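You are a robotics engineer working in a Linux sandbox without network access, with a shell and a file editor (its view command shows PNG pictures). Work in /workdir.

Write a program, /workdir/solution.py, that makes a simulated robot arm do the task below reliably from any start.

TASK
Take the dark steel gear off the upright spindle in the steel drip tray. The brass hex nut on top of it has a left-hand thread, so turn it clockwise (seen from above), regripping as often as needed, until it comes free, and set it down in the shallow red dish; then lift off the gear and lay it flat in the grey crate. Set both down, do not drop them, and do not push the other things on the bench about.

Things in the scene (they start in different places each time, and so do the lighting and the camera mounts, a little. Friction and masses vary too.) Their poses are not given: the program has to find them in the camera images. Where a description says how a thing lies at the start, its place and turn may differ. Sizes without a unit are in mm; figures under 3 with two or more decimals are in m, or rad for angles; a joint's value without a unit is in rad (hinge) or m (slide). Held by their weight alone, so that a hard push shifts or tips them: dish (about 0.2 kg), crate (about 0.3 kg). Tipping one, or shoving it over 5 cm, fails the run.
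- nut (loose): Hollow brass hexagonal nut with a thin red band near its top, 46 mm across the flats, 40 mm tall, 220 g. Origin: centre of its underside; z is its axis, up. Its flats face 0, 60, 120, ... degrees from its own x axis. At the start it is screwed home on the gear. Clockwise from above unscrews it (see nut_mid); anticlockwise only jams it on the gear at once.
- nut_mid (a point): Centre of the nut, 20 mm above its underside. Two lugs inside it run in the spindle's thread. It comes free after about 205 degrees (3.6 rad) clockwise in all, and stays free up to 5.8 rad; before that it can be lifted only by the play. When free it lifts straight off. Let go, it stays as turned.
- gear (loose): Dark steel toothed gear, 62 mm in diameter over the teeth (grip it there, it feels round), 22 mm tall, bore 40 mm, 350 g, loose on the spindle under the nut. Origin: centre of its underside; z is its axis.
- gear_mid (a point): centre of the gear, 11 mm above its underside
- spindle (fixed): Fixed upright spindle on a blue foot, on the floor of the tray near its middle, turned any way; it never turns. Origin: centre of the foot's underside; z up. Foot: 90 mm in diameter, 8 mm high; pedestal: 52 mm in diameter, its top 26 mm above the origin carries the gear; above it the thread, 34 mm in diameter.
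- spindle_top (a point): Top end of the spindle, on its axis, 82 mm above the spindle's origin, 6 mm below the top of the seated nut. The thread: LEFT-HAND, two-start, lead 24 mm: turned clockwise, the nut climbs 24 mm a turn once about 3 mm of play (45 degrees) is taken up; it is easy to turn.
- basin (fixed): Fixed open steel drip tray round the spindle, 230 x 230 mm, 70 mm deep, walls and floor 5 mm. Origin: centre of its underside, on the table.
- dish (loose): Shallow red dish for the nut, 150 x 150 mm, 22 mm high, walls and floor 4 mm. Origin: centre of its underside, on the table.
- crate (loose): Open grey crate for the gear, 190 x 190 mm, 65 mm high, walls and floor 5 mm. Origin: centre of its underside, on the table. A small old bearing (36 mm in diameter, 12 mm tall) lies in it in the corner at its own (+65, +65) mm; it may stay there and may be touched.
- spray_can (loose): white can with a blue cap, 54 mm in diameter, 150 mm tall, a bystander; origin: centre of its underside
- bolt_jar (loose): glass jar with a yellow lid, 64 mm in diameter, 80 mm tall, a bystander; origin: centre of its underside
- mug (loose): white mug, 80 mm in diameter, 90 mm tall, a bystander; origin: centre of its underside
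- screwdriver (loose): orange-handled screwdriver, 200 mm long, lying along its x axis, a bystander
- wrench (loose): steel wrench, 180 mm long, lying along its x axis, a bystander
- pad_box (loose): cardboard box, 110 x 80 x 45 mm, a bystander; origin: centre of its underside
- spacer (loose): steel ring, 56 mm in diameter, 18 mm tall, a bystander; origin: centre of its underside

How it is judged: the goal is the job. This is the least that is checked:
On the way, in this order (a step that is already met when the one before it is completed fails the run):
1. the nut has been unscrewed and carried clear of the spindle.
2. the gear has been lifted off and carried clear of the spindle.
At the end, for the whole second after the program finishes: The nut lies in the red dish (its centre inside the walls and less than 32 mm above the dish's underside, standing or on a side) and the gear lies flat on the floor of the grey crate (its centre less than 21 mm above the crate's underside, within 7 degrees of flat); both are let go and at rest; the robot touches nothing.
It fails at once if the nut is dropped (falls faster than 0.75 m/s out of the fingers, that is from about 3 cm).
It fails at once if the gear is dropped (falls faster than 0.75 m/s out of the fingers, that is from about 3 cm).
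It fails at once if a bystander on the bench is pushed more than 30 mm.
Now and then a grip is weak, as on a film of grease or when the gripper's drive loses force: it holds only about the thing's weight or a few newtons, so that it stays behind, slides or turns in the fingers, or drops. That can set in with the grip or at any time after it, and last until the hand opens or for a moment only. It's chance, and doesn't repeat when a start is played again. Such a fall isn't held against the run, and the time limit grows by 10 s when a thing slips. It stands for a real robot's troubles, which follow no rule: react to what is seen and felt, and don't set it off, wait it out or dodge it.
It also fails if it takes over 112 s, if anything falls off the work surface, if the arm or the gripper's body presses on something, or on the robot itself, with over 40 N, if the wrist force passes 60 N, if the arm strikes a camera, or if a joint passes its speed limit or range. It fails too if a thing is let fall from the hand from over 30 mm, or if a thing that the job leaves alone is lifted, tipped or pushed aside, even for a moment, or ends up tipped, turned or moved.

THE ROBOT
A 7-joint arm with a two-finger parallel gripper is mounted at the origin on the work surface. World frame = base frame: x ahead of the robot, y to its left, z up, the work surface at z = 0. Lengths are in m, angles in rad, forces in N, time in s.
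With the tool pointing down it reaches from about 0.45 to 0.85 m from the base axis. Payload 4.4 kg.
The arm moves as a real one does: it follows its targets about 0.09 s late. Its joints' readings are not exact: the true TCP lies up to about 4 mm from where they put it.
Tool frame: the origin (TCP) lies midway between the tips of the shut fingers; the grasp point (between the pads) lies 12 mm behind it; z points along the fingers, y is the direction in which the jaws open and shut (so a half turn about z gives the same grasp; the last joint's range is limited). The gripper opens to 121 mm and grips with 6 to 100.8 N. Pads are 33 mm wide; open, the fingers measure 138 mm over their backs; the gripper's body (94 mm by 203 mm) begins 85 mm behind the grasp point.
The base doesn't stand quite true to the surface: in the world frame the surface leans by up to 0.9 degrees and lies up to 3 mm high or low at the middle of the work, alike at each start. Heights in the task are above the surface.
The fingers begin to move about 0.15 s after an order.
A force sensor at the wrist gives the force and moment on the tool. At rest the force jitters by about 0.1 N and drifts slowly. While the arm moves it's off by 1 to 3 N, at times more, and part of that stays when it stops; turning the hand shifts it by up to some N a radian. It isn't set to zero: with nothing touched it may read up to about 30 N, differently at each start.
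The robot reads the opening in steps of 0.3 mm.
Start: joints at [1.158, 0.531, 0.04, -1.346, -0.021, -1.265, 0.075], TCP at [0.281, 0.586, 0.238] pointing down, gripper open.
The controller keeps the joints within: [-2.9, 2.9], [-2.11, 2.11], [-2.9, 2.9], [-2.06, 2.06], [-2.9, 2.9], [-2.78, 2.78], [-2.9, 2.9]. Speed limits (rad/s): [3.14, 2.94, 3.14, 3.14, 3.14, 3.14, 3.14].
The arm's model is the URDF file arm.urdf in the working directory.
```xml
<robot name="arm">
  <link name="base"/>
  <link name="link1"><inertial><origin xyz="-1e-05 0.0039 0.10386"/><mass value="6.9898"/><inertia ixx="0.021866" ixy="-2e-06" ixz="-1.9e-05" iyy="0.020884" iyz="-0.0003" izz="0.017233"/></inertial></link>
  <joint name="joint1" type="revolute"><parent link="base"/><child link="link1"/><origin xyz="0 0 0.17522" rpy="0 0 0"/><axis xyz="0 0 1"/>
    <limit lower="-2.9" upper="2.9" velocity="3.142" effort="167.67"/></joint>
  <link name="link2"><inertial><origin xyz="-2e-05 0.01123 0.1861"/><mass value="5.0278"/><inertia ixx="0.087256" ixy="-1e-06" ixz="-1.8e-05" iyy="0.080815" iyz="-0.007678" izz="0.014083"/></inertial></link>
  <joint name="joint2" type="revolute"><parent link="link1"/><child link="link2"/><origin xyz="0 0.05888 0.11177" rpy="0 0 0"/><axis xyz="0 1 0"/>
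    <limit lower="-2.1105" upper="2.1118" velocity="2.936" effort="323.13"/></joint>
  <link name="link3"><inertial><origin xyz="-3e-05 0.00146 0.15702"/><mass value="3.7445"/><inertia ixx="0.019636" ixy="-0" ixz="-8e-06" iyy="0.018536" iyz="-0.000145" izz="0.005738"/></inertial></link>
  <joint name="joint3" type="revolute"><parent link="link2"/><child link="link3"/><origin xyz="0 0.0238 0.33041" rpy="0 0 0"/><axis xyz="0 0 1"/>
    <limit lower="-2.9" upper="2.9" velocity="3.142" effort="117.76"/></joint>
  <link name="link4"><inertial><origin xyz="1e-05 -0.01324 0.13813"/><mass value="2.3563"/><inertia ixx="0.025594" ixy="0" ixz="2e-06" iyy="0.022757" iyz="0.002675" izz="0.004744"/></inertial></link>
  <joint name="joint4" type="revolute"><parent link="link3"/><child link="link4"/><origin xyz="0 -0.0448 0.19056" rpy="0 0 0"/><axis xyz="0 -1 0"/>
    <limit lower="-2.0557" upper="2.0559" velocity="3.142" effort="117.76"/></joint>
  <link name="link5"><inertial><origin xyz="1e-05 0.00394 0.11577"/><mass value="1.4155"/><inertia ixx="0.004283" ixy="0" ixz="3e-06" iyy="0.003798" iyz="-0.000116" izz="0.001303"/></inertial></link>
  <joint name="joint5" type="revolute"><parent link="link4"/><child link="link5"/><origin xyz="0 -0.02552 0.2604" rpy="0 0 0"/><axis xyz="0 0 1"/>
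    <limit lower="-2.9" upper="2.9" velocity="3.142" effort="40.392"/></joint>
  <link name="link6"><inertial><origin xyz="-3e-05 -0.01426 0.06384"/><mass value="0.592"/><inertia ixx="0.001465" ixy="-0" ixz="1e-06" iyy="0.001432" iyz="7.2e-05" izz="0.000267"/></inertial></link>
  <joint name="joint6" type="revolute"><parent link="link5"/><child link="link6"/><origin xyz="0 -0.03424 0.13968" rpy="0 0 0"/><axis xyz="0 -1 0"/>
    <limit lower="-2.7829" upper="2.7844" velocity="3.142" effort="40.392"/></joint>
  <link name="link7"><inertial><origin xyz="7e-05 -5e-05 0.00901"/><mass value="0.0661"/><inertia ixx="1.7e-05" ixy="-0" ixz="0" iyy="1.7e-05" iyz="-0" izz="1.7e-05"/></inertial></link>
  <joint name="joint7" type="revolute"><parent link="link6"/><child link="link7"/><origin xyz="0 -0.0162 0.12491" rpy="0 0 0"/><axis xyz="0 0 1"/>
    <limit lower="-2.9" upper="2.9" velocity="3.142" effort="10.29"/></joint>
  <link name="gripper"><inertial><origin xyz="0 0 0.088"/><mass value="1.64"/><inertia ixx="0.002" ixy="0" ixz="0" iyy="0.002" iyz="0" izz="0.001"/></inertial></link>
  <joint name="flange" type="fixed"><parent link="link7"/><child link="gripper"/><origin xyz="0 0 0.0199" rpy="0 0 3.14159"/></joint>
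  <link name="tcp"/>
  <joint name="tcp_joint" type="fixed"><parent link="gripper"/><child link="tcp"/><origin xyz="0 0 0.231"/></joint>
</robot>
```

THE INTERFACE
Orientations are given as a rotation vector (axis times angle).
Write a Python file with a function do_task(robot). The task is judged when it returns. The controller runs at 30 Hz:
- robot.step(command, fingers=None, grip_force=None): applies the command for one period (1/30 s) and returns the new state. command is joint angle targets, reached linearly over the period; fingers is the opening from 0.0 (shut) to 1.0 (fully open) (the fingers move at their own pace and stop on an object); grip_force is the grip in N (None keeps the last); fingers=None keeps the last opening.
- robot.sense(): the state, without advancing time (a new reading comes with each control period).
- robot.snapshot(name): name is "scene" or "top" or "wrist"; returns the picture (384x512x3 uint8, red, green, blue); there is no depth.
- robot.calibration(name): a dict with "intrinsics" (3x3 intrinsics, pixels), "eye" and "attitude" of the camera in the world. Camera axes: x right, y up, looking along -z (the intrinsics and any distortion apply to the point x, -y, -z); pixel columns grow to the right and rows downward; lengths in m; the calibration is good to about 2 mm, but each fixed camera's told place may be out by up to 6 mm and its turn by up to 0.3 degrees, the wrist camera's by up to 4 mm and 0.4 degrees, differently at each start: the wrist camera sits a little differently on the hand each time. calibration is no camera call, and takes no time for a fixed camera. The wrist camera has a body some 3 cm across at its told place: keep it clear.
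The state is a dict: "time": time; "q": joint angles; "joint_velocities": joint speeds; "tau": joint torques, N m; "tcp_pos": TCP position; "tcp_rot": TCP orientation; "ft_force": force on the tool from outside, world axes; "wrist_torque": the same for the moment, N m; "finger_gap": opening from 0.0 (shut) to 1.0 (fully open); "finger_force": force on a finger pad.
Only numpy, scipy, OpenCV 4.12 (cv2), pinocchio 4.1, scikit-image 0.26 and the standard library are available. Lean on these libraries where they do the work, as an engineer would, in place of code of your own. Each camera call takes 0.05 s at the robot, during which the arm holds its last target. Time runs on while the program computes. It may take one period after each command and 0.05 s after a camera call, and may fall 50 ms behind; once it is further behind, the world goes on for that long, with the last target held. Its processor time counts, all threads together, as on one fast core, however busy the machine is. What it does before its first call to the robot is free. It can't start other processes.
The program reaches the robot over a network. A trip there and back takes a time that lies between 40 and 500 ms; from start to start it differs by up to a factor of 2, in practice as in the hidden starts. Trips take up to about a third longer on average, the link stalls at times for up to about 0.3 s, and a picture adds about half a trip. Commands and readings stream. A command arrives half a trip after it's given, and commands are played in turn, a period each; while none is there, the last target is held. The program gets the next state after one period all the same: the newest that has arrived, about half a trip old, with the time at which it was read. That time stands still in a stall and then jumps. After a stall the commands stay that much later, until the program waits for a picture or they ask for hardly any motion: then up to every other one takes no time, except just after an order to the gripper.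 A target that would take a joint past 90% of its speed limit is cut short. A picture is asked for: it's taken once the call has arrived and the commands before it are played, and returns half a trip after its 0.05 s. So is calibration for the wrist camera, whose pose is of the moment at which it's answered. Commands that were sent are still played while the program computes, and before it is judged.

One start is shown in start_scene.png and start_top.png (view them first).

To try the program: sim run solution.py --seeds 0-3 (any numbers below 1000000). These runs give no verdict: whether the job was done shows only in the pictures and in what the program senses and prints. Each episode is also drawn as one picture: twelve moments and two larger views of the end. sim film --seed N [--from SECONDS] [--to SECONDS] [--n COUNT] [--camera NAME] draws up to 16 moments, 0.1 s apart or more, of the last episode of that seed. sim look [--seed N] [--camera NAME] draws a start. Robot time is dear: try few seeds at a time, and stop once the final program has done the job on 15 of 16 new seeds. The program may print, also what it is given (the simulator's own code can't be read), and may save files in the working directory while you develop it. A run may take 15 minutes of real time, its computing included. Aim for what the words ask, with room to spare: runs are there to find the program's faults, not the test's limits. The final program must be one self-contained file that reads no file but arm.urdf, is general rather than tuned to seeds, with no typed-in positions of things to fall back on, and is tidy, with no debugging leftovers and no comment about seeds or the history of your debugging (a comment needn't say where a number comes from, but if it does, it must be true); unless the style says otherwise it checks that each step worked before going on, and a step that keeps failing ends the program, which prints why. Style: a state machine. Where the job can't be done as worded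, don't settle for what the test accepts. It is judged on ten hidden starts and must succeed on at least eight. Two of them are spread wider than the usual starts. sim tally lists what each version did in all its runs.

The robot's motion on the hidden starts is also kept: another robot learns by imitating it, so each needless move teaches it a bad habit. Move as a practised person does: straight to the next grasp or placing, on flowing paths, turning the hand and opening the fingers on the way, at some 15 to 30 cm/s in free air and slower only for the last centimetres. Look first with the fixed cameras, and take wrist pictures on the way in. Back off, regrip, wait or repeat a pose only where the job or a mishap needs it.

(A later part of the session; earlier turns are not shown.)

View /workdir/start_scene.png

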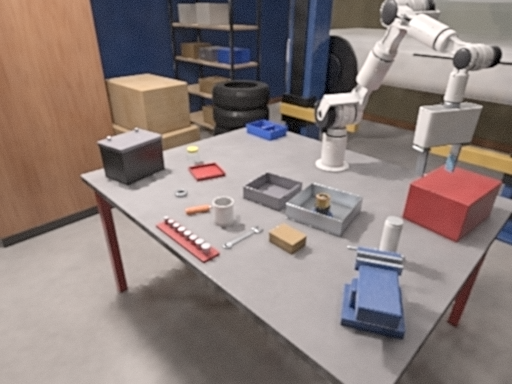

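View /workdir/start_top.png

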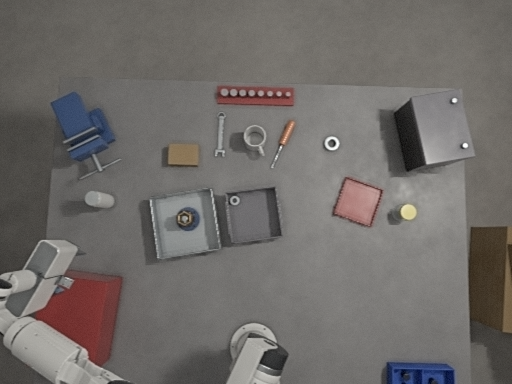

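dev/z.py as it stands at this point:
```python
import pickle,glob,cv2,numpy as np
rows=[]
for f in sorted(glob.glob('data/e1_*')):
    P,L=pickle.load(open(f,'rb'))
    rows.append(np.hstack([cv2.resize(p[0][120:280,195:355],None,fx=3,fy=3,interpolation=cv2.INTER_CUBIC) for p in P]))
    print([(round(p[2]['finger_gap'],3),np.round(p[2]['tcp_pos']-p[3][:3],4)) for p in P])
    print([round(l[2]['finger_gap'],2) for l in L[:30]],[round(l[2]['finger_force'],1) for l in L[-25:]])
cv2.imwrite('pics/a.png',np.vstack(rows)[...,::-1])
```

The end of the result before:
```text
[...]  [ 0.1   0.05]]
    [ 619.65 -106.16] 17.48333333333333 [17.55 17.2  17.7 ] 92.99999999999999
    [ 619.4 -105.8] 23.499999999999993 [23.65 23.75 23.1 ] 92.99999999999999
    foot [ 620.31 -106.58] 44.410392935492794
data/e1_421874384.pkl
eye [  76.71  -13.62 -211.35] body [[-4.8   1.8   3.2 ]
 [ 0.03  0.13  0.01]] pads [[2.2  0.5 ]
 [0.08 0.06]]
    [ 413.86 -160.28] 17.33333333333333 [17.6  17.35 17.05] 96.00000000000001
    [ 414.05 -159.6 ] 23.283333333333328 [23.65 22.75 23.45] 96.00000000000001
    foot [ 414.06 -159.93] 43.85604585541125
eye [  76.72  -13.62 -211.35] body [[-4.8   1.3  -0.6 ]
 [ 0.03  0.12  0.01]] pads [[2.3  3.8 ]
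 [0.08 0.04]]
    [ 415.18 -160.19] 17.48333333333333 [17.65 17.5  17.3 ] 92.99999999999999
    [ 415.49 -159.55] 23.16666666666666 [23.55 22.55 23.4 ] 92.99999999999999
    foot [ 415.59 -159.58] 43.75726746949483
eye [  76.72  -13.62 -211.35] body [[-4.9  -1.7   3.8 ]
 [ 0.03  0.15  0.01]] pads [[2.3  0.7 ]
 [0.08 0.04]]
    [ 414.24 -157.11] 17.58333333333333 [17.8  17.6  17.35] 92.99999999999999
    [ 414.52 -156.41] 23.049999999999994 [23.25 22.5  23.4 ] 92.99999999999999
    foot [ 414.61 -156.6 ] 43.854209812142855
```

```bash
cd /workdir; cat >> dev/common.py <<'E'

def edge(view, field, points, normal, reach, sign):
    shifts = np.arange(-reach, reach, 0.0001)
    profile = view.sample(field, points + shifts[:, None, None] * normal).mean(1)
    slope = ndimage.gaussian_filter1d(profile, 4, order=1, mode="nearest")
    slope = slope * sign if sign else np.abs(slope)
    return shifts[slope.argmax()]
def mount_error(v,gap):
    pads=[edge(v,v.warmth,np.c_[np.linspace(-.006,.008,20),np.full(20,sg*gap/2),np.zeros(20)],np.array([0,sg,0.]),.007,-1) for sg in(1,-1)]
    b=[edge(v,v.grey,np.c_[np.full(30,.023),np.linspace(y-.012,y+.012,30),np.full(30,-.11)],np.array([1.,0,0]),.007,0) for y in(-.05,-.025,0,.025,.05)]
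    return np.array(pads),np.array(b)
def fit_hex(v,ctr,yaw,z,reach=.015):
    cs=ctr+offsets(reach,.0015);yaws=yaw+np.radians(np.arange(-18,19,6));fld=v.warmth+v.grey
    lev=lambda a:v.sample(fld,at_height(cs[:,None,None,None]+polygon(6,a,yaws,3,.7)[0],z)).mean((2,3))
    fit=2*lev(.0205)-lev(.016)-lev(.025);i,j=np.unravel_index(fit.argmax(),fit.shape);ctr=cs[i].copy();yaw=yaws[j]
    size=1.
    for it in range(2):
        rows=[];rhs=[]
        for a,f,sg in((.0177,v.log[...,0],1),(.0233,fld,-1)):
            pts,n=polygon(6,a,yaw,12,.75)
            for p,nn in zip(pts.reshape(12,6,2),n.reshape(12,6,2)[:,0]):
                m=p.mean(0);rows.append([*nn,m[0]*nn[1]-m[1]*nn[0],.0205])
                rhs.append(edge(v,f,at_height(p+ctr,z),at_height(nn,0),.0025,sg))
        rows=np.array(rows);rhs=np.array(rhs)
        sol=optimize.least_squares(lambda s:(rows@s-rhs)*1e3,np.zeros(4),loss='soft_l1',f_scale=.3,x_scale=[.001,.001,.05,.05]).x
        ctr+=sol[:2];yaw+=sol[2]
        p=v.eye+(np.r_[ctr,z]-v.eye)/(1+sol[3]);ctr=p[:2];z=p[2]
    return np.r_[ctr,z,yaw],np.std(rows@sol-rhs),fit.max()
def wrist(k,im,c,s,gap,dbg=True):
    T=k.forward(s['q']);R=T.rotation.T@Rotation.from_rotvec(c['attitude']).as_matrix();e=T.rotation.T@(c['eye']-T.translation)
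    p,b=mount_error(View(im,c['intrinsics'],e,R),gap)
    if dbg: print('pads',p*1e3,'body',b*1e3)
    e=e-[np.median(b),(p[0]-p[1])/2,0]
    return View(im,c['intrinsics'],T.translation+T.rotation@e,T.rotation@R)
E
cat dev/base.py dev/common.py > dev/lib.py; cat > dev/t4.py <<'E'
import sys,glob,time; sys.path.insert(0,'dev')
from lib import *
np.set_printoptions(precision=2,suppress=True,linewidth=200)
k=Kinematics()
for f in sorted(glob.glob('data/e1_*')):
    P,L=pickle.load(open(f,'rb'));print(f)
    for im,c,s,pose in P[:2]:
        t=time.process_time();v=wrist(k,im,c,s,.66*.121)
        h,r,sc=fit_hex(v,pose[:2],pose[3]+np.pi/2,NUT_TOP);print(h[:3]*1e3,np.degrees(h[3]-pose[3]),r*1e3,sc,time.process_time()-t)
E
python3 dev/t4.py
```

```text
data/e1_404212732.pkl
pads [-1.3  3. ] body [-0.1  0.   0.   0.2  0.1]
[431.59 321.67  90.35] 86.31113142959701 0.48970179581684553 1.2077498 0.04139572999999985
pads [-1.5 -6.4] body [-0.1 -0.1  0.   0.2  0.1]
[431.6  316.62  91.29] 87.33077015941485 0.4554026928451885 1.2853494 0.03644347999999997
data/e1_415602555.pkl
pads [ 2.2 -1.5] body [-0.6 -0.7 -0.9 -0.8 -1.2]
[ 620.55 -106.82   92.83] 93.67373954117612 0.5547813304074397 1.4017019 0.03274136999999988
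pads [ 2.2 -1.5] body [-0.6 -0.7 -0.9 -0.9 -1.2]
[ 620.15 -107.45   92.8 ] 93.56270142998181 0.47597246052278935 1.3530374 0.03340121000000007
data/e1_421874384.pkl
pads [2.2 0.5] body [-1.1 -0.9 -1.1 -0.8 -0.8]
[ 414.32 -157.97   90.55] 94.11881342569211 0.49946643328152335 1.4085269 0.03528372000000002
pads [2.3 3.8] body [-1.1 -1.  -1.1 -0.8 -0.8]
[ 415.63 -158.45   90.62] 93.73243898053798 0.4779133221240716 1.4524269 0.03415763999999988
```

```bash
cd /workdir; python3 - <<'E'
s=open('dev/common.py').read()
a=s.index("    pads=[edge");b=s.index("    b=[edge")
s=s[:a]+'''    sh=np.arange(-.007,.007,.0001);pr=[]
    for sg in(1,-1):
        pts=np.c_[np.linspace(-.006,.008,20),np.full(20,sg*gap/2),np.zeros(20)]+sh[:,None,None]*[0,1,0]
        d=lambda f:ndimage.gaussian_filter1d(v.sample(f,pts).mean(1),4,order=1,mode='nearest')
        pr.append(np.maximum(-sg*d(v.warmth),0)+.5*abs(d(v.grey)))
    m=sum(ndimage.gaussian_filter1d(np.sqrt(p),6) for p in pr).argmax()
    near=abs(sh-sh[m])<.0015
    pads=[sh[(p*near).argmax()]*sg for p,sg in zip(pr,(1,-1))]
'''+s[b:]
open('dev/common.py','w').write(s)
E
cat dev/base.py dev/common.py > dev/lib.py; python3 dev/t4.py
cat > dev/e2_.py <<'E'
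def do_task(robot):
    np.set_printoptions(precision=2,suppress=True,linewidth=200)
    x,p,top=begin(robot);p[2]=.14
    pm=p.copy();pm[2]=.18
    x.move([(pm,.28),(p,.2)],.75);x.wait(5);x.pic()
    im,c,s,_=x.pics[-1]
    h,r,sc=fit_hex(wrist(x.k,im,c,s,.75*.121),p[:2],p[3]+np.pi/2,NUT_TOP);print(h[:3]*1e3-p[:3]*1e3,h[2],np.degrees(h[3]-p[3]),r*1e3,sc)
    p[:2]=h[:2];p[3]=h[3]-np.pi/2;pm=p.copy();pm[2]=.11;p[2]=h[2]-.030
    x.move([(pm,.12),(p,.1)],.6);x.wait(10);f0=x.s['ft_force'].copy();n0=len(x.log)
    x.wait(30,0,15)
    try:
        th=trajectory(np.zeros(5),[(np.array([0,0,0,4.2,0]),1)])[:,3]
        for t in th:
            x.step(p+[0,0,max(0,t/2/np.pi*.024-.0015),-t,0])
            if np.linalg.norm(x.s['ft_force']-f0)>30: raise ValueError
        x.wait(12)
        for pp in trajectory(x.pose,[(x.pose+[0,0,.05,0,0],.04)]):
            x.step(pp)
            if np.linalg.norm(x.s['ft_force']-f0)>30: raise ValueError
        x.wait(15);x.pic()
    except ValueError:
        print('abort');x.wait(15,.7)
    k=int(top.eye[0]*1e9);print(k)
    pickle.dump((x.pics,x.log,n0),open('data/e2_%d.pkl'%k,'wb'))
E
cat dev/lib.py dev/e2_.py > e1.py; sim run e1.py --seeds 0-2; python3 -c "import matplotlib"
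```

```text
data/e1_404212732.pkl
pads [-1.7  3. ] body [-0.1  0.   0.   0.2  0.1]
[431.57 321.87  90.32] 86.53860736516124 0.47248949995592376 1.198 0.03986957999999996
pads [-1.8  3.1] body [-0.1 -0.1  0.   0.2  0.1]
[431.81 321.49  91.21] 87.0282804524219 0.464061479003612 1.3030815 0.03897876
data/e1_415602555.pkl
pads [ 1.7 -1.3] body [-0.6 -0.7 -0.9 -0.8 -1.2]
[ 620.89 -106.69   92.82] 93.74328969962653 0.5527329070992208 1.3865752 0.03525562000000004
pads [ 1.8 -1. ] body [-0.6 -0.7 -0.9 -0.9 -1.2]
[ 620.55 -107.21   92.98] 93.60043070715807 0.47381026225498024 1.3484707 0.03342708000000005
data/e1_421874384.pkl
pads [ 1.9 -0.3] body [-1.1 -0.9 -1.1 -0.8 -0.8]
[ 414.07 -157.94   90.43] 93.91402920940654 0.4848759556224198 1.4188504 0.03393273000000008
pads [ 2.  -0.2] body [-1.1 -1.  -1.1 -0.8 -0.8]
[ 413.82 -158.21   90.62] 93.6101905694447 0.48577285859217634 1.4304857 0.034594330000000006
seed 0: ran (15.38 s, 0.07 s of it while the program computed)
  peaks (forces smoothed over 0.04 s; joint_speed as a share of its limit): {'wrist_N': 10.28, 'joint_speed': 0.48}
  printed:
    pads [ 2.  -0.1] body [-1.1 -1.  -1.1 -0.8 -0.7]
    [ -6.1   -3.14 -49.44] 0.09056239690723528 94.0719983836901 0.493743953970831 1.4769726
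    421874384
seed 1: ran (14.24 s, 0.07 s of it while the program computed)
  peaks (forces smoothed over 0.04 s; joint_speed as a share of its limit): {'wrist_N': 10.84, 'joint_speed': 0.6}
  printed:
    pads [-1.6  3.2] body [-0.1 -0.1  0.   0.2  0.1]
    [  4.89 -10.11 -48.96] 0.09104450278971676 87.73450609069863 0.46889572001811025 1.2530632
    404212732
seed 2: ran (14.78 s, 0.07 s of it while the program computed)
  peaks (forces smoothed over 0.04 s; joint_speed as a share of its limit): {'wrist_N': 13.14, 'joint_speed': 0.48}
  printed:
    pads [ 1.9 -0.6] body [-0.6 -0.6 -0.9 -0.9 -1.1]
    [ -8.45  -1.02 -47.66] 0.09234030871683052 93.62261690839779 0.4387937217084233 1.4250994
    415602555
seed 0 drawn, picture: /workdir/pics/film_22_0.png
seed 1 drawn, picture: /workdir/pics/film_22_1.png
seed 2 drawn, picture: /workdir/pics/film_22_2.png
3 run
Traceback (most recent call last):
  File "<string>", line 1, in <module>
    import matplotlib
ModuleNotFoundError: No module named 'matplotlib'
```

```bash
cd /workdir; cat > dev/z.py <<'E'
import pickle,glob,cv2,numpy as np
from scipy.spatial.transform import Rotation as Ro
np.set_printoptions(precision=1,suppress=True,linewidth=200)
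rows=[]
for f in sorted(glob.glob('data/e2_*')):
    P,L,n0=pickle.load(open(f,'rb'));print(f)
    f0=L[n0-1][2]['ft_force'];t0=L[n0-1][2]['wrist_torque'];p0=L[n0][0]
    for p,_,s in L[n0-6::5]:
        R=Ro.from_rotvec(s['tcp_rot']).as_matrix()
        print('%.2f th %.2f'%(s['time'],p0[3]-p[3]),'q7 %.2f'%s['q'][6],'dp',(s['tcp_pos']-p0[:3])*1e3,'F',s['ft_force']-f0,'Ft',(R.T@(s['ft_force']-f0))[:2],'M',(s['wrist_torque']-t0)*10,'gap %.1f ff %.1f'%(s['finger_gap']*121,s['finger_force']))
    rows.append(np.hstack([cv2.resize(p[0][120:280,195:355],None,fx=3,fy=3,interpolation=cv2.INTER_CUBIC) for p in P]))
cv2.imwrite('pics/a.png',np.vstack(rows)[...,::-1])
E
python3 dev/z.py
```

View /workdir/pics/a.png

```text
data/e2_404212732.pkl
4.86 th 0.00 q7 -2.33 dp [-0.  -0.4  5.7] F [ 0.4  0.8 -0. ] Ft [-0.3  0.8] M [ 0.1 -0.1 -0.1] gap 72.6 ff 0.0
5.03 th 0.00 q7 -2.33 dp [-0.1 -0.5 -0.3] F [0. 0. 0.] Ft [0. 0.] M [0. 0. 0.] gap 72.6 ff 0.0
5.19 th 0.00 q7 -2.33 dp [ 0.1 -0.3 -0.3] F [0.  0.2 0.6] Ft [-0.   0.2] M [0. 0. 0.] gap 72.6 ff 0.0
5.33 th 0.00 q7 -2.33 dp [ 0.2 -0.3 -0.1] F [-0.   0.2  0.6] Ft [0.1 0.2] M [ 0.  -0.2 -0.1] gap 72.6 ff 0.0
5.52 th 0.00 q7 -2.33 dp [ 0.2 -0.2  0. ] F [0.1 0.2 0.7] Ft [-0.1  0.2] M [-0.  -0.2  0. ] gap 72.6 ff 0.0
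5.69 th 0.00 q7 -2.33 dp [ 0.1 -0.1  0. ] F [0.  0.2 0.5] Ft [-0.   0.2] M [ 0.2  0.1 -0.2] gap 58.6 ff 0.0
5.86 th 0.00 q7 -2.33 dp [ 0.1 -0.   0. ] F [ 0.1 -0.1  0.5] Ft [-0.1 -0.1] M [-1.1  0.1  0. ] gap 45.9 ff 15.0
6.03 th 0.00 q7 -2.33 dp [ 0.1 -0.   0. ] F [-0.1 -0.1  0.5] Ft [ 0.  -0.1] M [-1.1  0.1  0.1] gap 45.9 ff 15.0
6.17 th 0.02 q7 -2.33 dp [ 0.1 -0.   0. ] F [-0.  -0.2  0.6] Ft [ 0.  -0.2] M [-1.   0.1 -0. ] gap 45.9 ff 15.0
6.33 th 0.16 q7 -2.33 dp [ 0.1 -0.   0. ] F [-0.1  0.1  0.6] Ft [0.1 0.1] M [-0.8  0.1 -0.1] gap 45.9 ff 15.0
6.53 th 0.40 q7 -2.32 dp [ 0.1 -0.   0. ] F [ 0.3 -0.1  1.1] Ft [-0.3 -0.1] M [-0.3 -0.1  0.3] gap 45.9 ff 15.0
6.69 th 0.65 q7 -2.25 dp [ 0.1 -0.   0. ] F [-0.8 -0.9  2. ] Ft [ 0.7 -1. ] M [0.2 0.2 0.3] gap 45.9 ff 15.0
6.85 th 0.90 q7 -2.07 dp [-0.1  0.   0. ] F [-1.1  1.2  0.6] Ft [1.4 0.8] M [1.6 2.8 0.2] gap 45.9 ff 15.0
7.03 th 1.15 q7 -1.85 dp [-0.2 -0.1  0.1] F [ 0.2 -2.2 -2. ] Ft [-1.3 -1.8] M [-5.4 -0.8 -0.1] gap 45.9 ff 15.0
7.17 th 1.40 q7 -1.64 dp [-0.3 -0.5  0.5] F [ 0.4 -1.5 -2.8] Ft [-1.3 -0.8] M [-7.3 -1.9 -0.3] gap 45.9 ff 15.0
7.35 th 1.65 q7 -1.37 dp [-0.6 -0.9  1.4] F [-0.1 -4.  -2. ] Ft [-3.4 -2.2] M [-7.9 -2.8 -0.2] gap 45.9 ff 15.0
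7.50 th 1.90 q7 -1.14 dp [-1.  -1.3  2.1] F [ 0.5 -3.4 -1.1] Ft [-3.4 -0.5] M [-5.6 -0.4 -0.8] gap 45.9 ff 15.0
7.67 th 2.15 q7 -0.88 dp [-1.3 -1.6  3. ] F [-0.8 -4.5 -2.1] Ft [-4.4 -1. ] M [-5.5  3.6 -1. ] gap 45.9 ff 15.0
7.86 th 2.40 q7 -0.61 dp [-1.8 -1.9  4. ] F [-4.  -1.6 -1.4] Ft [-2.5 -3.5] M [-4.6  8.  -0.9] gap 45.9 ff 15.0
8.02 th 2.65 q7 -0.37 dp [-2.1 -1.9  4.9] F [-5.1 -0.4  1.3] Ft [-2.7 -4.4] M [-3.  11.7 -1.1] gap 45.9 ff 15.0
8.19 th 2.90 q7 -0.11 dp [-2.7 -1.8  5.8] F [-6.6  0.1  0.4] Ft [-4.3 -5. ] M [-1.3 16.2 -0.8] gap 45.9 ff 15.0
8.31 th 3.15 q7 0.07 dp [-3.  -1.8  6.5] F [-9.1  0.9  3.1] Ft [-6.6 -6.3] M [ 1.1 19.6 -0.7] gap 45.9 ff 15.0
8.51 th 3.40 q7 0.37 dp [-3.5 -1.5  7.7] F [-8.9 -0.   2.6] Ft [-8.3 -3.2] M [ 2.8 23.1 -0.7] gap 45.9 ff 15.0
8.68 th 3.65 q7 0.62 dp [-3.7 -1.   8.6] F [-10.3   0.5   2.5] Ft [-10.2  -1.8] M [ 4.  23.7 -0.9] gap 45.9 ff 15.0
8.83 th 3.90 q7 0.85 dp [-3.8 -0.5  9.6] F [-9.3  1.2  3.9] Ft [-9.4 -0.1] M [ 7.4 24.1 -0.6] gap 45.9 ff 15.0
9.00 th 4.12 q7 1.08 dp [-3.2  0.3 10.5] F [-9.1  2.8  1.4] Ft [-9.5  0.4] M [10.4 21.1 -0.8] gap 45.9 ff 15.0
9.20 th 4.20 q7 1.37 dp [-3.   0.7 11.7] F [-6.5  3.5  2.7] Ft [-7.3  1. ] M [ 9.4 16.9 -0.5] gap 45.9 ff 15.0
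9.35 th 4.20 q7 1.59 dp [-2.9  0.9 12.6] F [-8.4  3.4  1.1] Ft [-8.2  4.1] M [12.3 17.7 -0.3] gap 45.9 ff 15.0
9.52 th 4.20 q7 1.80 dp [-2.7  1.  13.4] F [-6.3  3.2 -0.2] Ft [-5.9  3.9] M [ 9.1 12.9 -0.5] gap 45.9 ff 15.0
9.67 th 4.20 q7 1.86 dp [-2.6  1.1 13.6] F [-6.   3.8 -0. ] Ft [-6.   3.7] M [10.6 13.7 -0.3] gap 45.9 ff 15.0
9.82 th 4.20 q7 1.87 dp [-2.6  1.1 13.6] F [-6.2  4.   0.4] Ft [-6.3  3.9] M [10.9 13.9 -0.3] gap 45.9 ff 15.0
10.03 th 4.20 q7 1.87 dp [-2.6  1.1 13.7] F [-6.4  4.   0.4] Ft [-6.4  4.1] M [10.9 14.2 -0.2] gap 45.9 ff 15.0
10.19 th 4.20 q7 1.87 dp [-2.6  1.1 13.7] F [-6.   4.3 -0.6] Ft [-6.4  3.6] M [11.  13.2 -0.3] gap 45.9 ff 15.0
10.29 th 4.20 q7 1.87 dp [-2.6  1.1 13.9] F [-4.1  4.1 -5.3] Ft [-5.5  1.9] M [11.6  9.7 -0.9] gap 45.9 ff 15.0
10.52 th 4.20 q7 1.87 dp [-2.6  1.  19.9] F [-4.3  3.6 -5.6] Ft [-5.1  2.3] M [12.1 10.3 -0.9] gap 45.9 ff 15.0
10.69 th 4.20 q7 1.87 dp [-1.7  1.  27.3] F [-0.6 -0.6 -2.1] Ft [0.3 0.8] M [ 0.9 -0.1 -1. ] gap 45.9 ff 15.0
10.83 th 4.20 q7 1.87 dp [-0.7  0.5 32.6] F [-1.1  0.7 -1.9] Ft [-1.1  0.7] M [ 0.5  0.1 -0.9] gap 45.9 ff 15.0
11.00 th 4.20 q7 1.87 dp [-0.2 -0.1 38.2] F [-0.6 -0.9 -2.2] Ft [0.5 0.9] M [ 0.4  0.1 -0.9] gap 45.9 ff 15.0
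11.15 th 4.20 q7 1.87 dp [ 0.1 -0.1 44.5] F [-0.3 -0.1 -2.7] Ft [-0.   0.3] M [ 0.6  0.1 -0.9] gap 45.9 ff 15.0
11.35 th 4.20 q7 1.87 dp [ 0.  -0.1 52.6] F [-0.2  0.7 -2.3] Ft [-0.8 -0.1] M [ 0.5  0.2 -0.9] gap 45.9 ff 15.0
11.50 th 4.20 q7 1.87 dp [ 0.  -0.  58.5] F [-0.7 -0.4 -2.6] Ft [0.  0.8] M [ 0.5  0.2 -0.7] gap 45.9 ff 15.0
11.68 th 4.20 q7 1.87 dp [ 0.2  0.1 63.7] F [-0.7 -0.6 -2.2] Ft [0.2 0.9] M [ 0.5  0.1 -0.9] gap 45.9 ff 15.0
11.85 th 4.20 q7 1.87 dp [ 0.   0.  64.6] F [-0.6 -0.2 -2.3] Ft [-0.1  0.6] M [ 0.7 -0.  -0.9] gap 45.9 ff 15.0
data/e2_415602555.pkl
5.85 th 0.00 q7 -2.07 dp [-0.3  0.1  4.7] F [-0.4 -0.9 -0.5] Ft [-0.7 -0.7] M [-0.  -0.   0.1] gap 72.6 ff 0.0
6.03 th 0.00 q7 -2.07 dp [-0.2  0.1 -0.3] F [0. 0. 0.] Ft [0. 0.] M [0. 0. 0.] gap 72.6 ff 0.0
6.19 th 0.00 q7 -2.07 dp [-0.   0.  -0.3] F [-0.1 -0.   0.1] Ft [ 0.  -0.1] M [-0.2  0.1 -0.2] gap 72.6 ff 0.0
6.36 th 0.00 q7 -2.07 dp [ 0.   0.  -0.1] F [-0.  -0.1 -0.1] Ft [-0.1 -0. ] M [-0.  -0.  -0.1] gap 72.0 ff 0.0
6.52 th 0.00 q7 -2.07 dp [ 0.1  0.  -0. ] F [-0.1 -0.2  0.1] Ft [-0.1 -0.1] M [ 0.  -0.1 -0.1] gap 50.7 ff 0.0
6.69 th 0.00 q7 -2.07 dp [ 0.1  0.  -0. ] F [ 0.2  0.4 -0.4] Ft [0.3 0.3] M [ 1.3 -0.6 -0.1] gap 45.9 ff 15.0
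6.85 th 0.00 q7 -2.07 dp [ 0.1  0.  -0. ] F [ 0.3  0.3 -0.3] Ft [0.1 0.4] M [ 1.4 -0.6 -0. ] gap 45.9 ff 15.0
7.01 th 0.00 q7 -2.07 dp [ 0.1  0.  -0. ] F [ 0.3  0.4 -0.4] Ft [0.3 0.5] M [ 1.3 -0.7  0.1] gap 45.9 ff 15.0
7.15 th 0.02 q7 -2.07 dp [ 0.1  0.  -0. ] F [ 0.2  0.5 -0.3] Ft [0.4 0.3] M [ 1.3 -0.6 -0. ] gap 45.9 ff 15.0
7.36 th 0.16 q7 -2.07 dp [ 0.1  0.  -0. ] F [ 0.1  0.3 -0.3] Ft [0.3 0.2] M [ 1.1 -0.6  0.2] gap 45.9 ff 15.0
7.48 th 0.40 q7 -2.05 dp [-0.  -0.1 -0. ] F [ 0.2 -0.1 -0.4] Ft [-0.2  0.2] M [ 0.8 -0.   0.2] gap 45.9 ff 15.0
7.69 th 0.65 q7 -1.86 dp [-0.1 -0.1  0. ] F [-0.5  0.1 -0.3] Ft [ 0.2 -0.5] M [1.7 1.1 0.3] gap 45.9 ff 15.0
7.83 th 0.90 q7 -1.67 dp [-0.1 -0.2  0.1] F [-1.6 -1.3 -0.2] Ft [-1.3 -1.6] M [1.2 0.7 0.2] gap 45.9 ff 15.0
8.01 th 1.15 q7 -1.40 dp [-0.3 -0.2  0.6] F [-0.9  0.  -0.9] Ft [-0.2 -0.8] M [ 0.7  1.1 -0.1] gap 45.9 ff 15.0
8.18 th 1.40 q7 -1.15 dp [-0.8 -0.1  1.4] F [-0.1 -0.8 -1.7] Ft [-0.8  0.3] M [ 1.1  0.  -0.1] gap 45.9 ff 15.0
8.36 th 1.65 q7 -0.87 dp [-1.7 -0.   2.2] F [-2.5  0.8 -0.2] Ft [-1.2 -2.4] M [4.4 3.7 0.3] gap 45.9 ff 15.0
8.53 th 1.90 q7 -0.62 dp [-2.4  0.3  3.1] F [-2.3  2.7  2.2] Ft [-0.6 -3.6] M [11.3  7.7  0.9] gap 45.9 ff 15.0
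8.64 th 2.15 q7 -0.45 dp [-2.6  0.5  3.8] F [-2.8  4.1  2.7] Ft [-1.2 -4.9] M [15.9  9.5  1.1] gap 45.9 ff 15.0
8.85 th 2.40 q7 -0.13 dp [-2.7  1.3  5.1] F [-5.2  8.   4.8] Ft [-4.8 -8.3] M [24.1  8.   1.4] gap 45.9 ff 15.0
9.03 th 2.65 q7 0.13 dp [-2.5  1.9  6.1] F [-5.4  8.6  4.6] Ft [-7.1 -7.2] M [26.1  7.7  1.7] gap 45.9 ff 15.0
9.18 th 2.90 q7 0.35 dp [-2.4  2.3  7. ] F [-3.9 10.7  3.9] Ft [-8.1 -8. ] M [28.3  7.   1.9] gap 45.9 ff 15.0
9.36 th 3.15 q7 0.63 dp [-2.1  2.8  8. ] F [-3.5 11.6  6. ] Ft [-10.3  -6.5] M [29.5  5.6  2. ] gap 45.9 ff 15.0
9.53 th 3.40 q7 0.88 dp [-1.5  3.2  9. ] F [-2.6 10.6  1.8] Ft [-10.2  -3.9] M [29.6  1.5  1.7] gap 45.9 ff 15.0
9.62 th 3.65 q7 1.02 dp [-1.2  3.3  9.4] F [-2.1 10.3  1.3] Ft [-10.1  -2.8] M [28.2  0.1  2.1] gap 45.9 ff 15.0
9.85 th 3.90 q7 1.35 dp [-0.6  3.4 10.7] F [ 0.3 11.6 -0.1] Ft [-11.4  -1.9] M [28.3 -3.8  1.5] gap 45.9 ff 15.0
10.02 th 4.12 q7 1.54 dp [-0.4  3.3 11.4] F [-0.2 11.7  1.7] Ft [-11.7   0.9] M [26.4 -5.2  1.7] gap 45.9 ff 15.0
10.18 th 4.20 q7 1.78 dp [-0.1  3.3 12.3] F [ 1.5 10.4 -0.6] Ft [-10.4   1.6] M [26.2 -6.8  1.6] gap 45.9 ff 15.0
10.33 th 4.20 q7 2.00 dp [ 0.1  3.1 13.2] F [ 2.5  7.1 -2.4] Ft [-7.4  1.3] M [18.8 -7.5  1.2] gap 45.9 ff 15.0
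10.52 th 4.20 q7 2.12 dp [ 0.2  3.1 13.6] F [ 2.5  8.1 -2.4] Ft [-8.   2.8] M [18.9 -8.1  1.2] gap 45.9 ff 15.0
10.69 th 4.20 q7 2.13 dp [ 0.3  3.1 13.7] F [ 2.4  7.9 -1.8] Ft [-7.7  2.8] M [18.7 -8.3  1.2] gap 45.9 ff 15.0
10.86 th 4.20 q7 2.13 dp [ 0.2  3.1 13.7] F [ 2.1  7.9 -1.8] Ft [-7.6  3.1] M [18.6 -8.1  1.3] gap 45.9 ff 15.0
11.00 th 4.20 q7 2.13 dp [ 0.2  3.1 13.7] F [ 2.2  7.9 -1.9] Ft [-7.6  3. ] M [18.9 -8.2  1. ] gap 45.9 ff 15.0
11.19 th 4.20 q7 2.13 dp [ 0.3  3.1 14.2] F [ 3.6  6.9 -5.5] Ft [-7.7  1.3] M [ 16.6 -11.6   0.6] gap 45.9 ff 15.0
11.31 th 4.20 q7 2.13 dp [ 0.3  3.  16.9] F [ 3.4  7.4 -5.7] Ft [-7.9  1.7] M [ 18.1 -12.    0.5] gap 45.9 ff 15.0
11.48 th 4.20 q7 2.13 dp [ 0.5  2.1 24.1] F [ 2.8  4.1 -4.5] Ft [-4.9  0.2] M [  8.8 -10.2   0.6] gap 45.9 ff 15.0
11.69 th 4.20 q7 2.13 dp [-0.8 -0.8 33.2] F [-0.4 -0.3 -2.6] Ft [0.5 0.2] M [-1.2 -2.3  0.5] gap 45.9 ff 15.0
11.85 th 4.20 q7 2.13 dp [-0.4 -1.1 39.8] F [ 0.2 -1.  -1.6] Ft [ 0.6 -0.8] M [-1.1 -2.3  0.7] gap 45.9 ff 15.0
12.02 th 4.20 q7 2.13 dp [-0.3 -0.9 46.6] F [-0.4 -0.1 -2.3] Ft [0.3 0.3] M [-0.9 -2.5  0.5] gap 45.9 ff 15.0
12.17 th 4.20 q7 2.13 dp [-0.2 -0.9 52.6] F [ 0.2  0.7 -3.2] Ft [-0.7  0.2] M [-0.7 -2.4  0.5] gap 45.9 ff 15.0
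12.32 th 4.20 q7 2.13 dp [-0.1 -0.7 58.6] F [ 0.  0. -2.] Ft [-0. -0.] M [-0.9 -2.3  0.5] gap 45.9 ff 15.0
12.53 th 4.20 q7 2.13 dp [ 0.1 -0.4 64.1] F [ 0.1 -0.6 -2. ] Ft [ 0.4 -0.5] M [-0.8 -2.4  0.7] gap 45.9 ff 15.0
12.68 th 4.20 q7 2.13 dp [-0.  -0.3 64.6] F [-0.3 -0.1 -2.1] Ft [0.3 0.2] M [-0.9 -2.3  0.5] gap 45.9 ff 15.0
12.86 th 4.20 q7 2.13 dp [-0.  -0.2 64.6] F [-0.2 -0.2 -2.3] Ft [0.3 0. ] M [-0.7 -2.2  0.6] gap 45.9 ff 15.0
data/e2_421874384.pkl
6.11 th 0.00 q7 -2.13 dp [-0.4  0.   2.9] F [ 0.4  0.3 -0.6] Ft [0.4 0.4] M [-0.3 -0.1 -0.2] gap 72.6 ff 0.0
6.26 th 0.00 q7 -2.13 dp [-0.2 -0.  -0.2] F [0. 0. 0.] Ft [0. 0.] M [0. 0. 0.] gap 72.6 ff 0.0
6.43 th 0.00 q7 -2.14 dp [ 0.  -0.  -0.1] F [ 0.2  0.1 -0. ] Ft [0.1 0.2] M [-0.3  0.   0. ] gap 72.6 ff 0.0
6.57 th 0.00 q7 -2.14 dp [ 0.1 -0.   0.1] F [ 0.2 -0.  -0.2] Ft [0.  0.2] M [-0.4 -0.1 -0.1] gap 72.6 ff 0.0
6.78 th 0.00 q7 -2.14 dp [ 0.1 -0.   0.1] F [ 0.3  0.1 -0. ] Ft [0.1 0.3] M [-0.2 -0.1 -0.1] gap 71.4 ff 0.0
6.93 th 0.00 q7 -2.14 dp [ 0. -0.  0.] F [0.3 0.2 0.2] Ft [0.3 0.3] M [-0.2 -0.  -0.2] gap 49.5 ff 0.0
7.11 th 0.00 q7 -2.14 dp [ 0. -0.  0.] F [0.1 0.3 0.4] Ft [0.3 0.1] M [-0.4 -0.5  0. ] gap 45.9 ff 15.0
7.22 th 0.00 q7 -2.14 dp [ 0. -0.  0.] F [0.1 0.1 0.4] Ft [0.1 0.1] M [-0.4 -0.2 -0. ] gap 45.9 ff 15.0
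7.44 th 0.02 q7 -2.14 dp [ 0. -0.  0.] F [0.1 0.2 0.4] Ft [0.2 0.1] M [-0.4 -0.3  0. ] gap 45.9 ff 15.0
7.60 th 0.16 q7 -2.14 dp [ 0. -0.  0.] F [0.2 0.1 0.5] Ft [0.1 0.2] M [-0.2 -0.3 -0. ] gap 45.9 ff 15.0
7.75 th 0.40 q7 -2.13 dp [0. 0. 0.] F [-0.2  1.   0.8] Ft [ 1.  -0.3] M [ 1.5 -0.4  0.3] gap 45.9 ff 15.0
7.88 th 0.65 q7 -2.08 dp [0. 0. 0.] F [0.4 1.5 1.9] Ft [1.5 0.2] M [ 1.7 -0.3  0.5] gap 45.9 ff 15.0
8.11 th 0.90 q7 -1.81 dp [0. 0. 0.] F [-0.3  0.8  2.8] Ft [ 0.6 -0.6] M [2.1 0.6 0.3] gap 45.9 ff 15.0
8.27 th 1.15 q7 -1.58 dp [0.2 0.  0.4] F [ 1.   0.3 -2.4] Ft [0.8 0.7] M [-0.5  0.7 -0. ] gap 45.9 ff 15.0
8.44 th 1.40 q7 -1.32 dp [-0.4  0.2  1.2] F [-1.5  0.1 -2.1] Ft [-1.1 -1. ] M [1.1 3.2 0.1] gap 45.9 ff 15.0
8.61 th 1.65 q7 -1.07 dp [-0.9  0.5  2. ] F [-0.7  0.3 -3.7] Ft [-0.6 -0.5] M [2.8 4.3 0.4] gap 45.9 ff 15.0
8.78 th 1.90 q7 -0.82 dp [-1.3  0.7  2.8] F [ 1.8  2.4 -2.1] Ft [ 2.2 -2. ] M [5.7 4.4 0.7] gap 45.9 ff 15.0
8.93 th 2.15 q7 -0.59 dp [-1.7  1.3  3.5] F [-1.3  3.6  1.3] Ft [-1.4 -3.6] M [9.6 3.6 1. ] gap 45.9 ff 15.0
9.08 th 2.40 q7 -0.35 dp [-1.5  1.8  4.4] F [-0.8  4.4  2.3] Ft [-2. -4.] M [13.4  1.9  1.3] gap 45.9 ff 15.0
9.28 th 2.65 q7 -0.07 dp [-1.2  2.1  5.5] F [0.8 6.1 1.7] Ft [-2.5 -5.6] M [15.8  1.6  1.4] gap 45.9 ff 15.0
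9.40 th 2.90 q7 0.09 dp [-1.1  2.4  6.1] F [-0.7  6.8  4.5] Ft [-4.9 -4.7] M [17.7  1.2  1.9] gap 45.9 ff 15.0
9.61 th 3.15 q7 0.40 dp [-0.8  2.8  7.3] F [3.5 7.3 4.6] Ft [-4.4 -6.8] M [20.7 -0.5  2.1] gap 45.9 ff 15.0
9.76 th 3.40 q7 0.63 dp [-0.5  3.   8.2] F [2.9 8.5 2.3] Ft [-7.1 -5.4] M [22.3 -2.2  2.1] gap 45.9 ff 15.0
9.93 th 3.65 q7 0.89 dp [-0.   3.   9.2] F [ 2.4  9.2 -0.6] Ft [-9. -3.] M [22.4 -5.3  2.1] gap 45.9 ff 15.0
10.11 th 3.90 q7 1.16 dp [ 0.5  3.  10.1] F [ 4.9  6.8 -2.2] Ft [-7.6 -3.4] M [21.  -7.6  1.9] gap 45.9 ff 15.0
10.25 th 4.12 q7 1.37 dp [ 0.8  2.8 11. ] F [ 3.   8.1 -2.3] Ft [-8.6  0.5] M [21.  -9.6  1.9] gap 45.9 ff 15.0
10.43 th 4.20 q7 1.65 dp [ 1.   2.6 12.1] F [ 5.6  7.3 -2.5] Ft [-9.2  0.3] M [ 19.6 -10.3   1.8] gap 45.9 ff 15.0
10.61 th 4.20 q7 1.91 dp [ 1.2  2.4 13.1] F [ 5.   4.4 -2.9] Ft [-6.6  0.6] M [ 17.1 -10.2   1.4] gap 45.9 ff 15.0
10.78 th 4.20 q7 2.06 dp [ 1.3  2.3 13.7] F [ 4.2  5.  -2.4] Ft [-6.   2.5] M [ 17.1 -11.    1.5] gap 45.9 ff 15.0
10.93 th 4.20 q7 2.09 dp [ 1.3  2.3 13.8] F [ 5.   5.7 -2.7] Ft [-7.  3.] M [ 17.2 -11.2   1.4] gap 45.9 ff 15.0
11.11 th 4.20 q7 2.09 dp [ 1.3  2.3 13.8] F [ 4.9  5.8 -2.5] Ft [-6.8  3.1] M [ 17.3 -11.1   1.5] gap 45.9 ff 15.0
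11.27 th 4.20 q7 2.09 dp [ 1.3  2.3 13.8] F [ 5.   5.8 -2.5] Ft [-6.9  3.1] M [ 17.1 -11.2   1.4] gap 45.9 ff 15.0
11.37 th 4.20 q7 2.09 dp [ 1.3  2.3 13.8] F [ 4.8  5.7 -2.5] Ft [-6.8  3.1] M [ 17.1 -11.3   1.6] gap 45.9 ff 15.0
11.61 th 4.20 q7 2.10 dp [ 1.4  2.2 16. ] F [ 5.7  5.  -5.6] Ft [-7.2  2.1] M [ 15.9 -13.6   1. ] gap 45.9 ff 15.0
11.76 th 4.20 q7 2.11 dp [ 1.3  1.8 21.1] F [ 3.6 -0.5 -3.1] Ft [-3. -2.] M [ 1.6 -6.7  1.1] gap 45.9 ff 15.0
11.93 th 4.20 q7 2.12 dp [-0.5  0.7 28.2] F [ 0.1 -1.6 -1.9] Ft [ 0.6 -1.5] M [0.4 1.8 0.9] gap 45.9 ff 15.0
12.11 th 4.20 q7 2.13 dp [-0.5 -0.2 36. ] F [ 0.1 -1.2 -2.1] Ft [ 0.4 -1.1] M [0.4 1.2 0.9] gap 45.9 ff 15.0
12.28 th 4.20 q7 2.14 dp [-0.2 -0.  42.8] F [-0.2 -0.2 -2.3] Ft [ 0.3 -0.1] M [0.6 1.4 1. ] gap 45.9 ff 15.0
12.42 th 4.20 q7 2.15 dp [-0.1  0.1 48.5] F [-0.8 -0.  -2.2] Ft [0.8 0.3] M [0.5 1.4 0.9] gap 45.9 ff 15.0
12.61 th 4.20 q7 2.17 dp [-0.   0.  56.2] F [-0.5 -0.  -2. ] Ft [0.4 0.2] M [0.5 1.2 0.9] gap 45.9 ff 15.0
12.74 th 4.20 q7 2.17 dp [ 0.  -0.  61.2] F [-0.3 -1.2 -1.5] Ft [ 0.8 -1. ] M [0.6 1.2 0.9] gap 45.9 ff 15.0
12.94 th 4.20 q7 2.18 dp [ 0.1 -0.  64.6] F [-0.  -1.  -1.9] Ft [ 0.5 -0.9] M [0.4 1.3 1. ] gap 45.9 ff 15.0
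13.06 th 4.20 q7 2.18 dp [-0.  -0.  64.6] F [-0.  -1.  -2.1] Ft [ 0.4 -0.9] M [0.3 1.3 0.9] gap 45.9 ff 15.0
```

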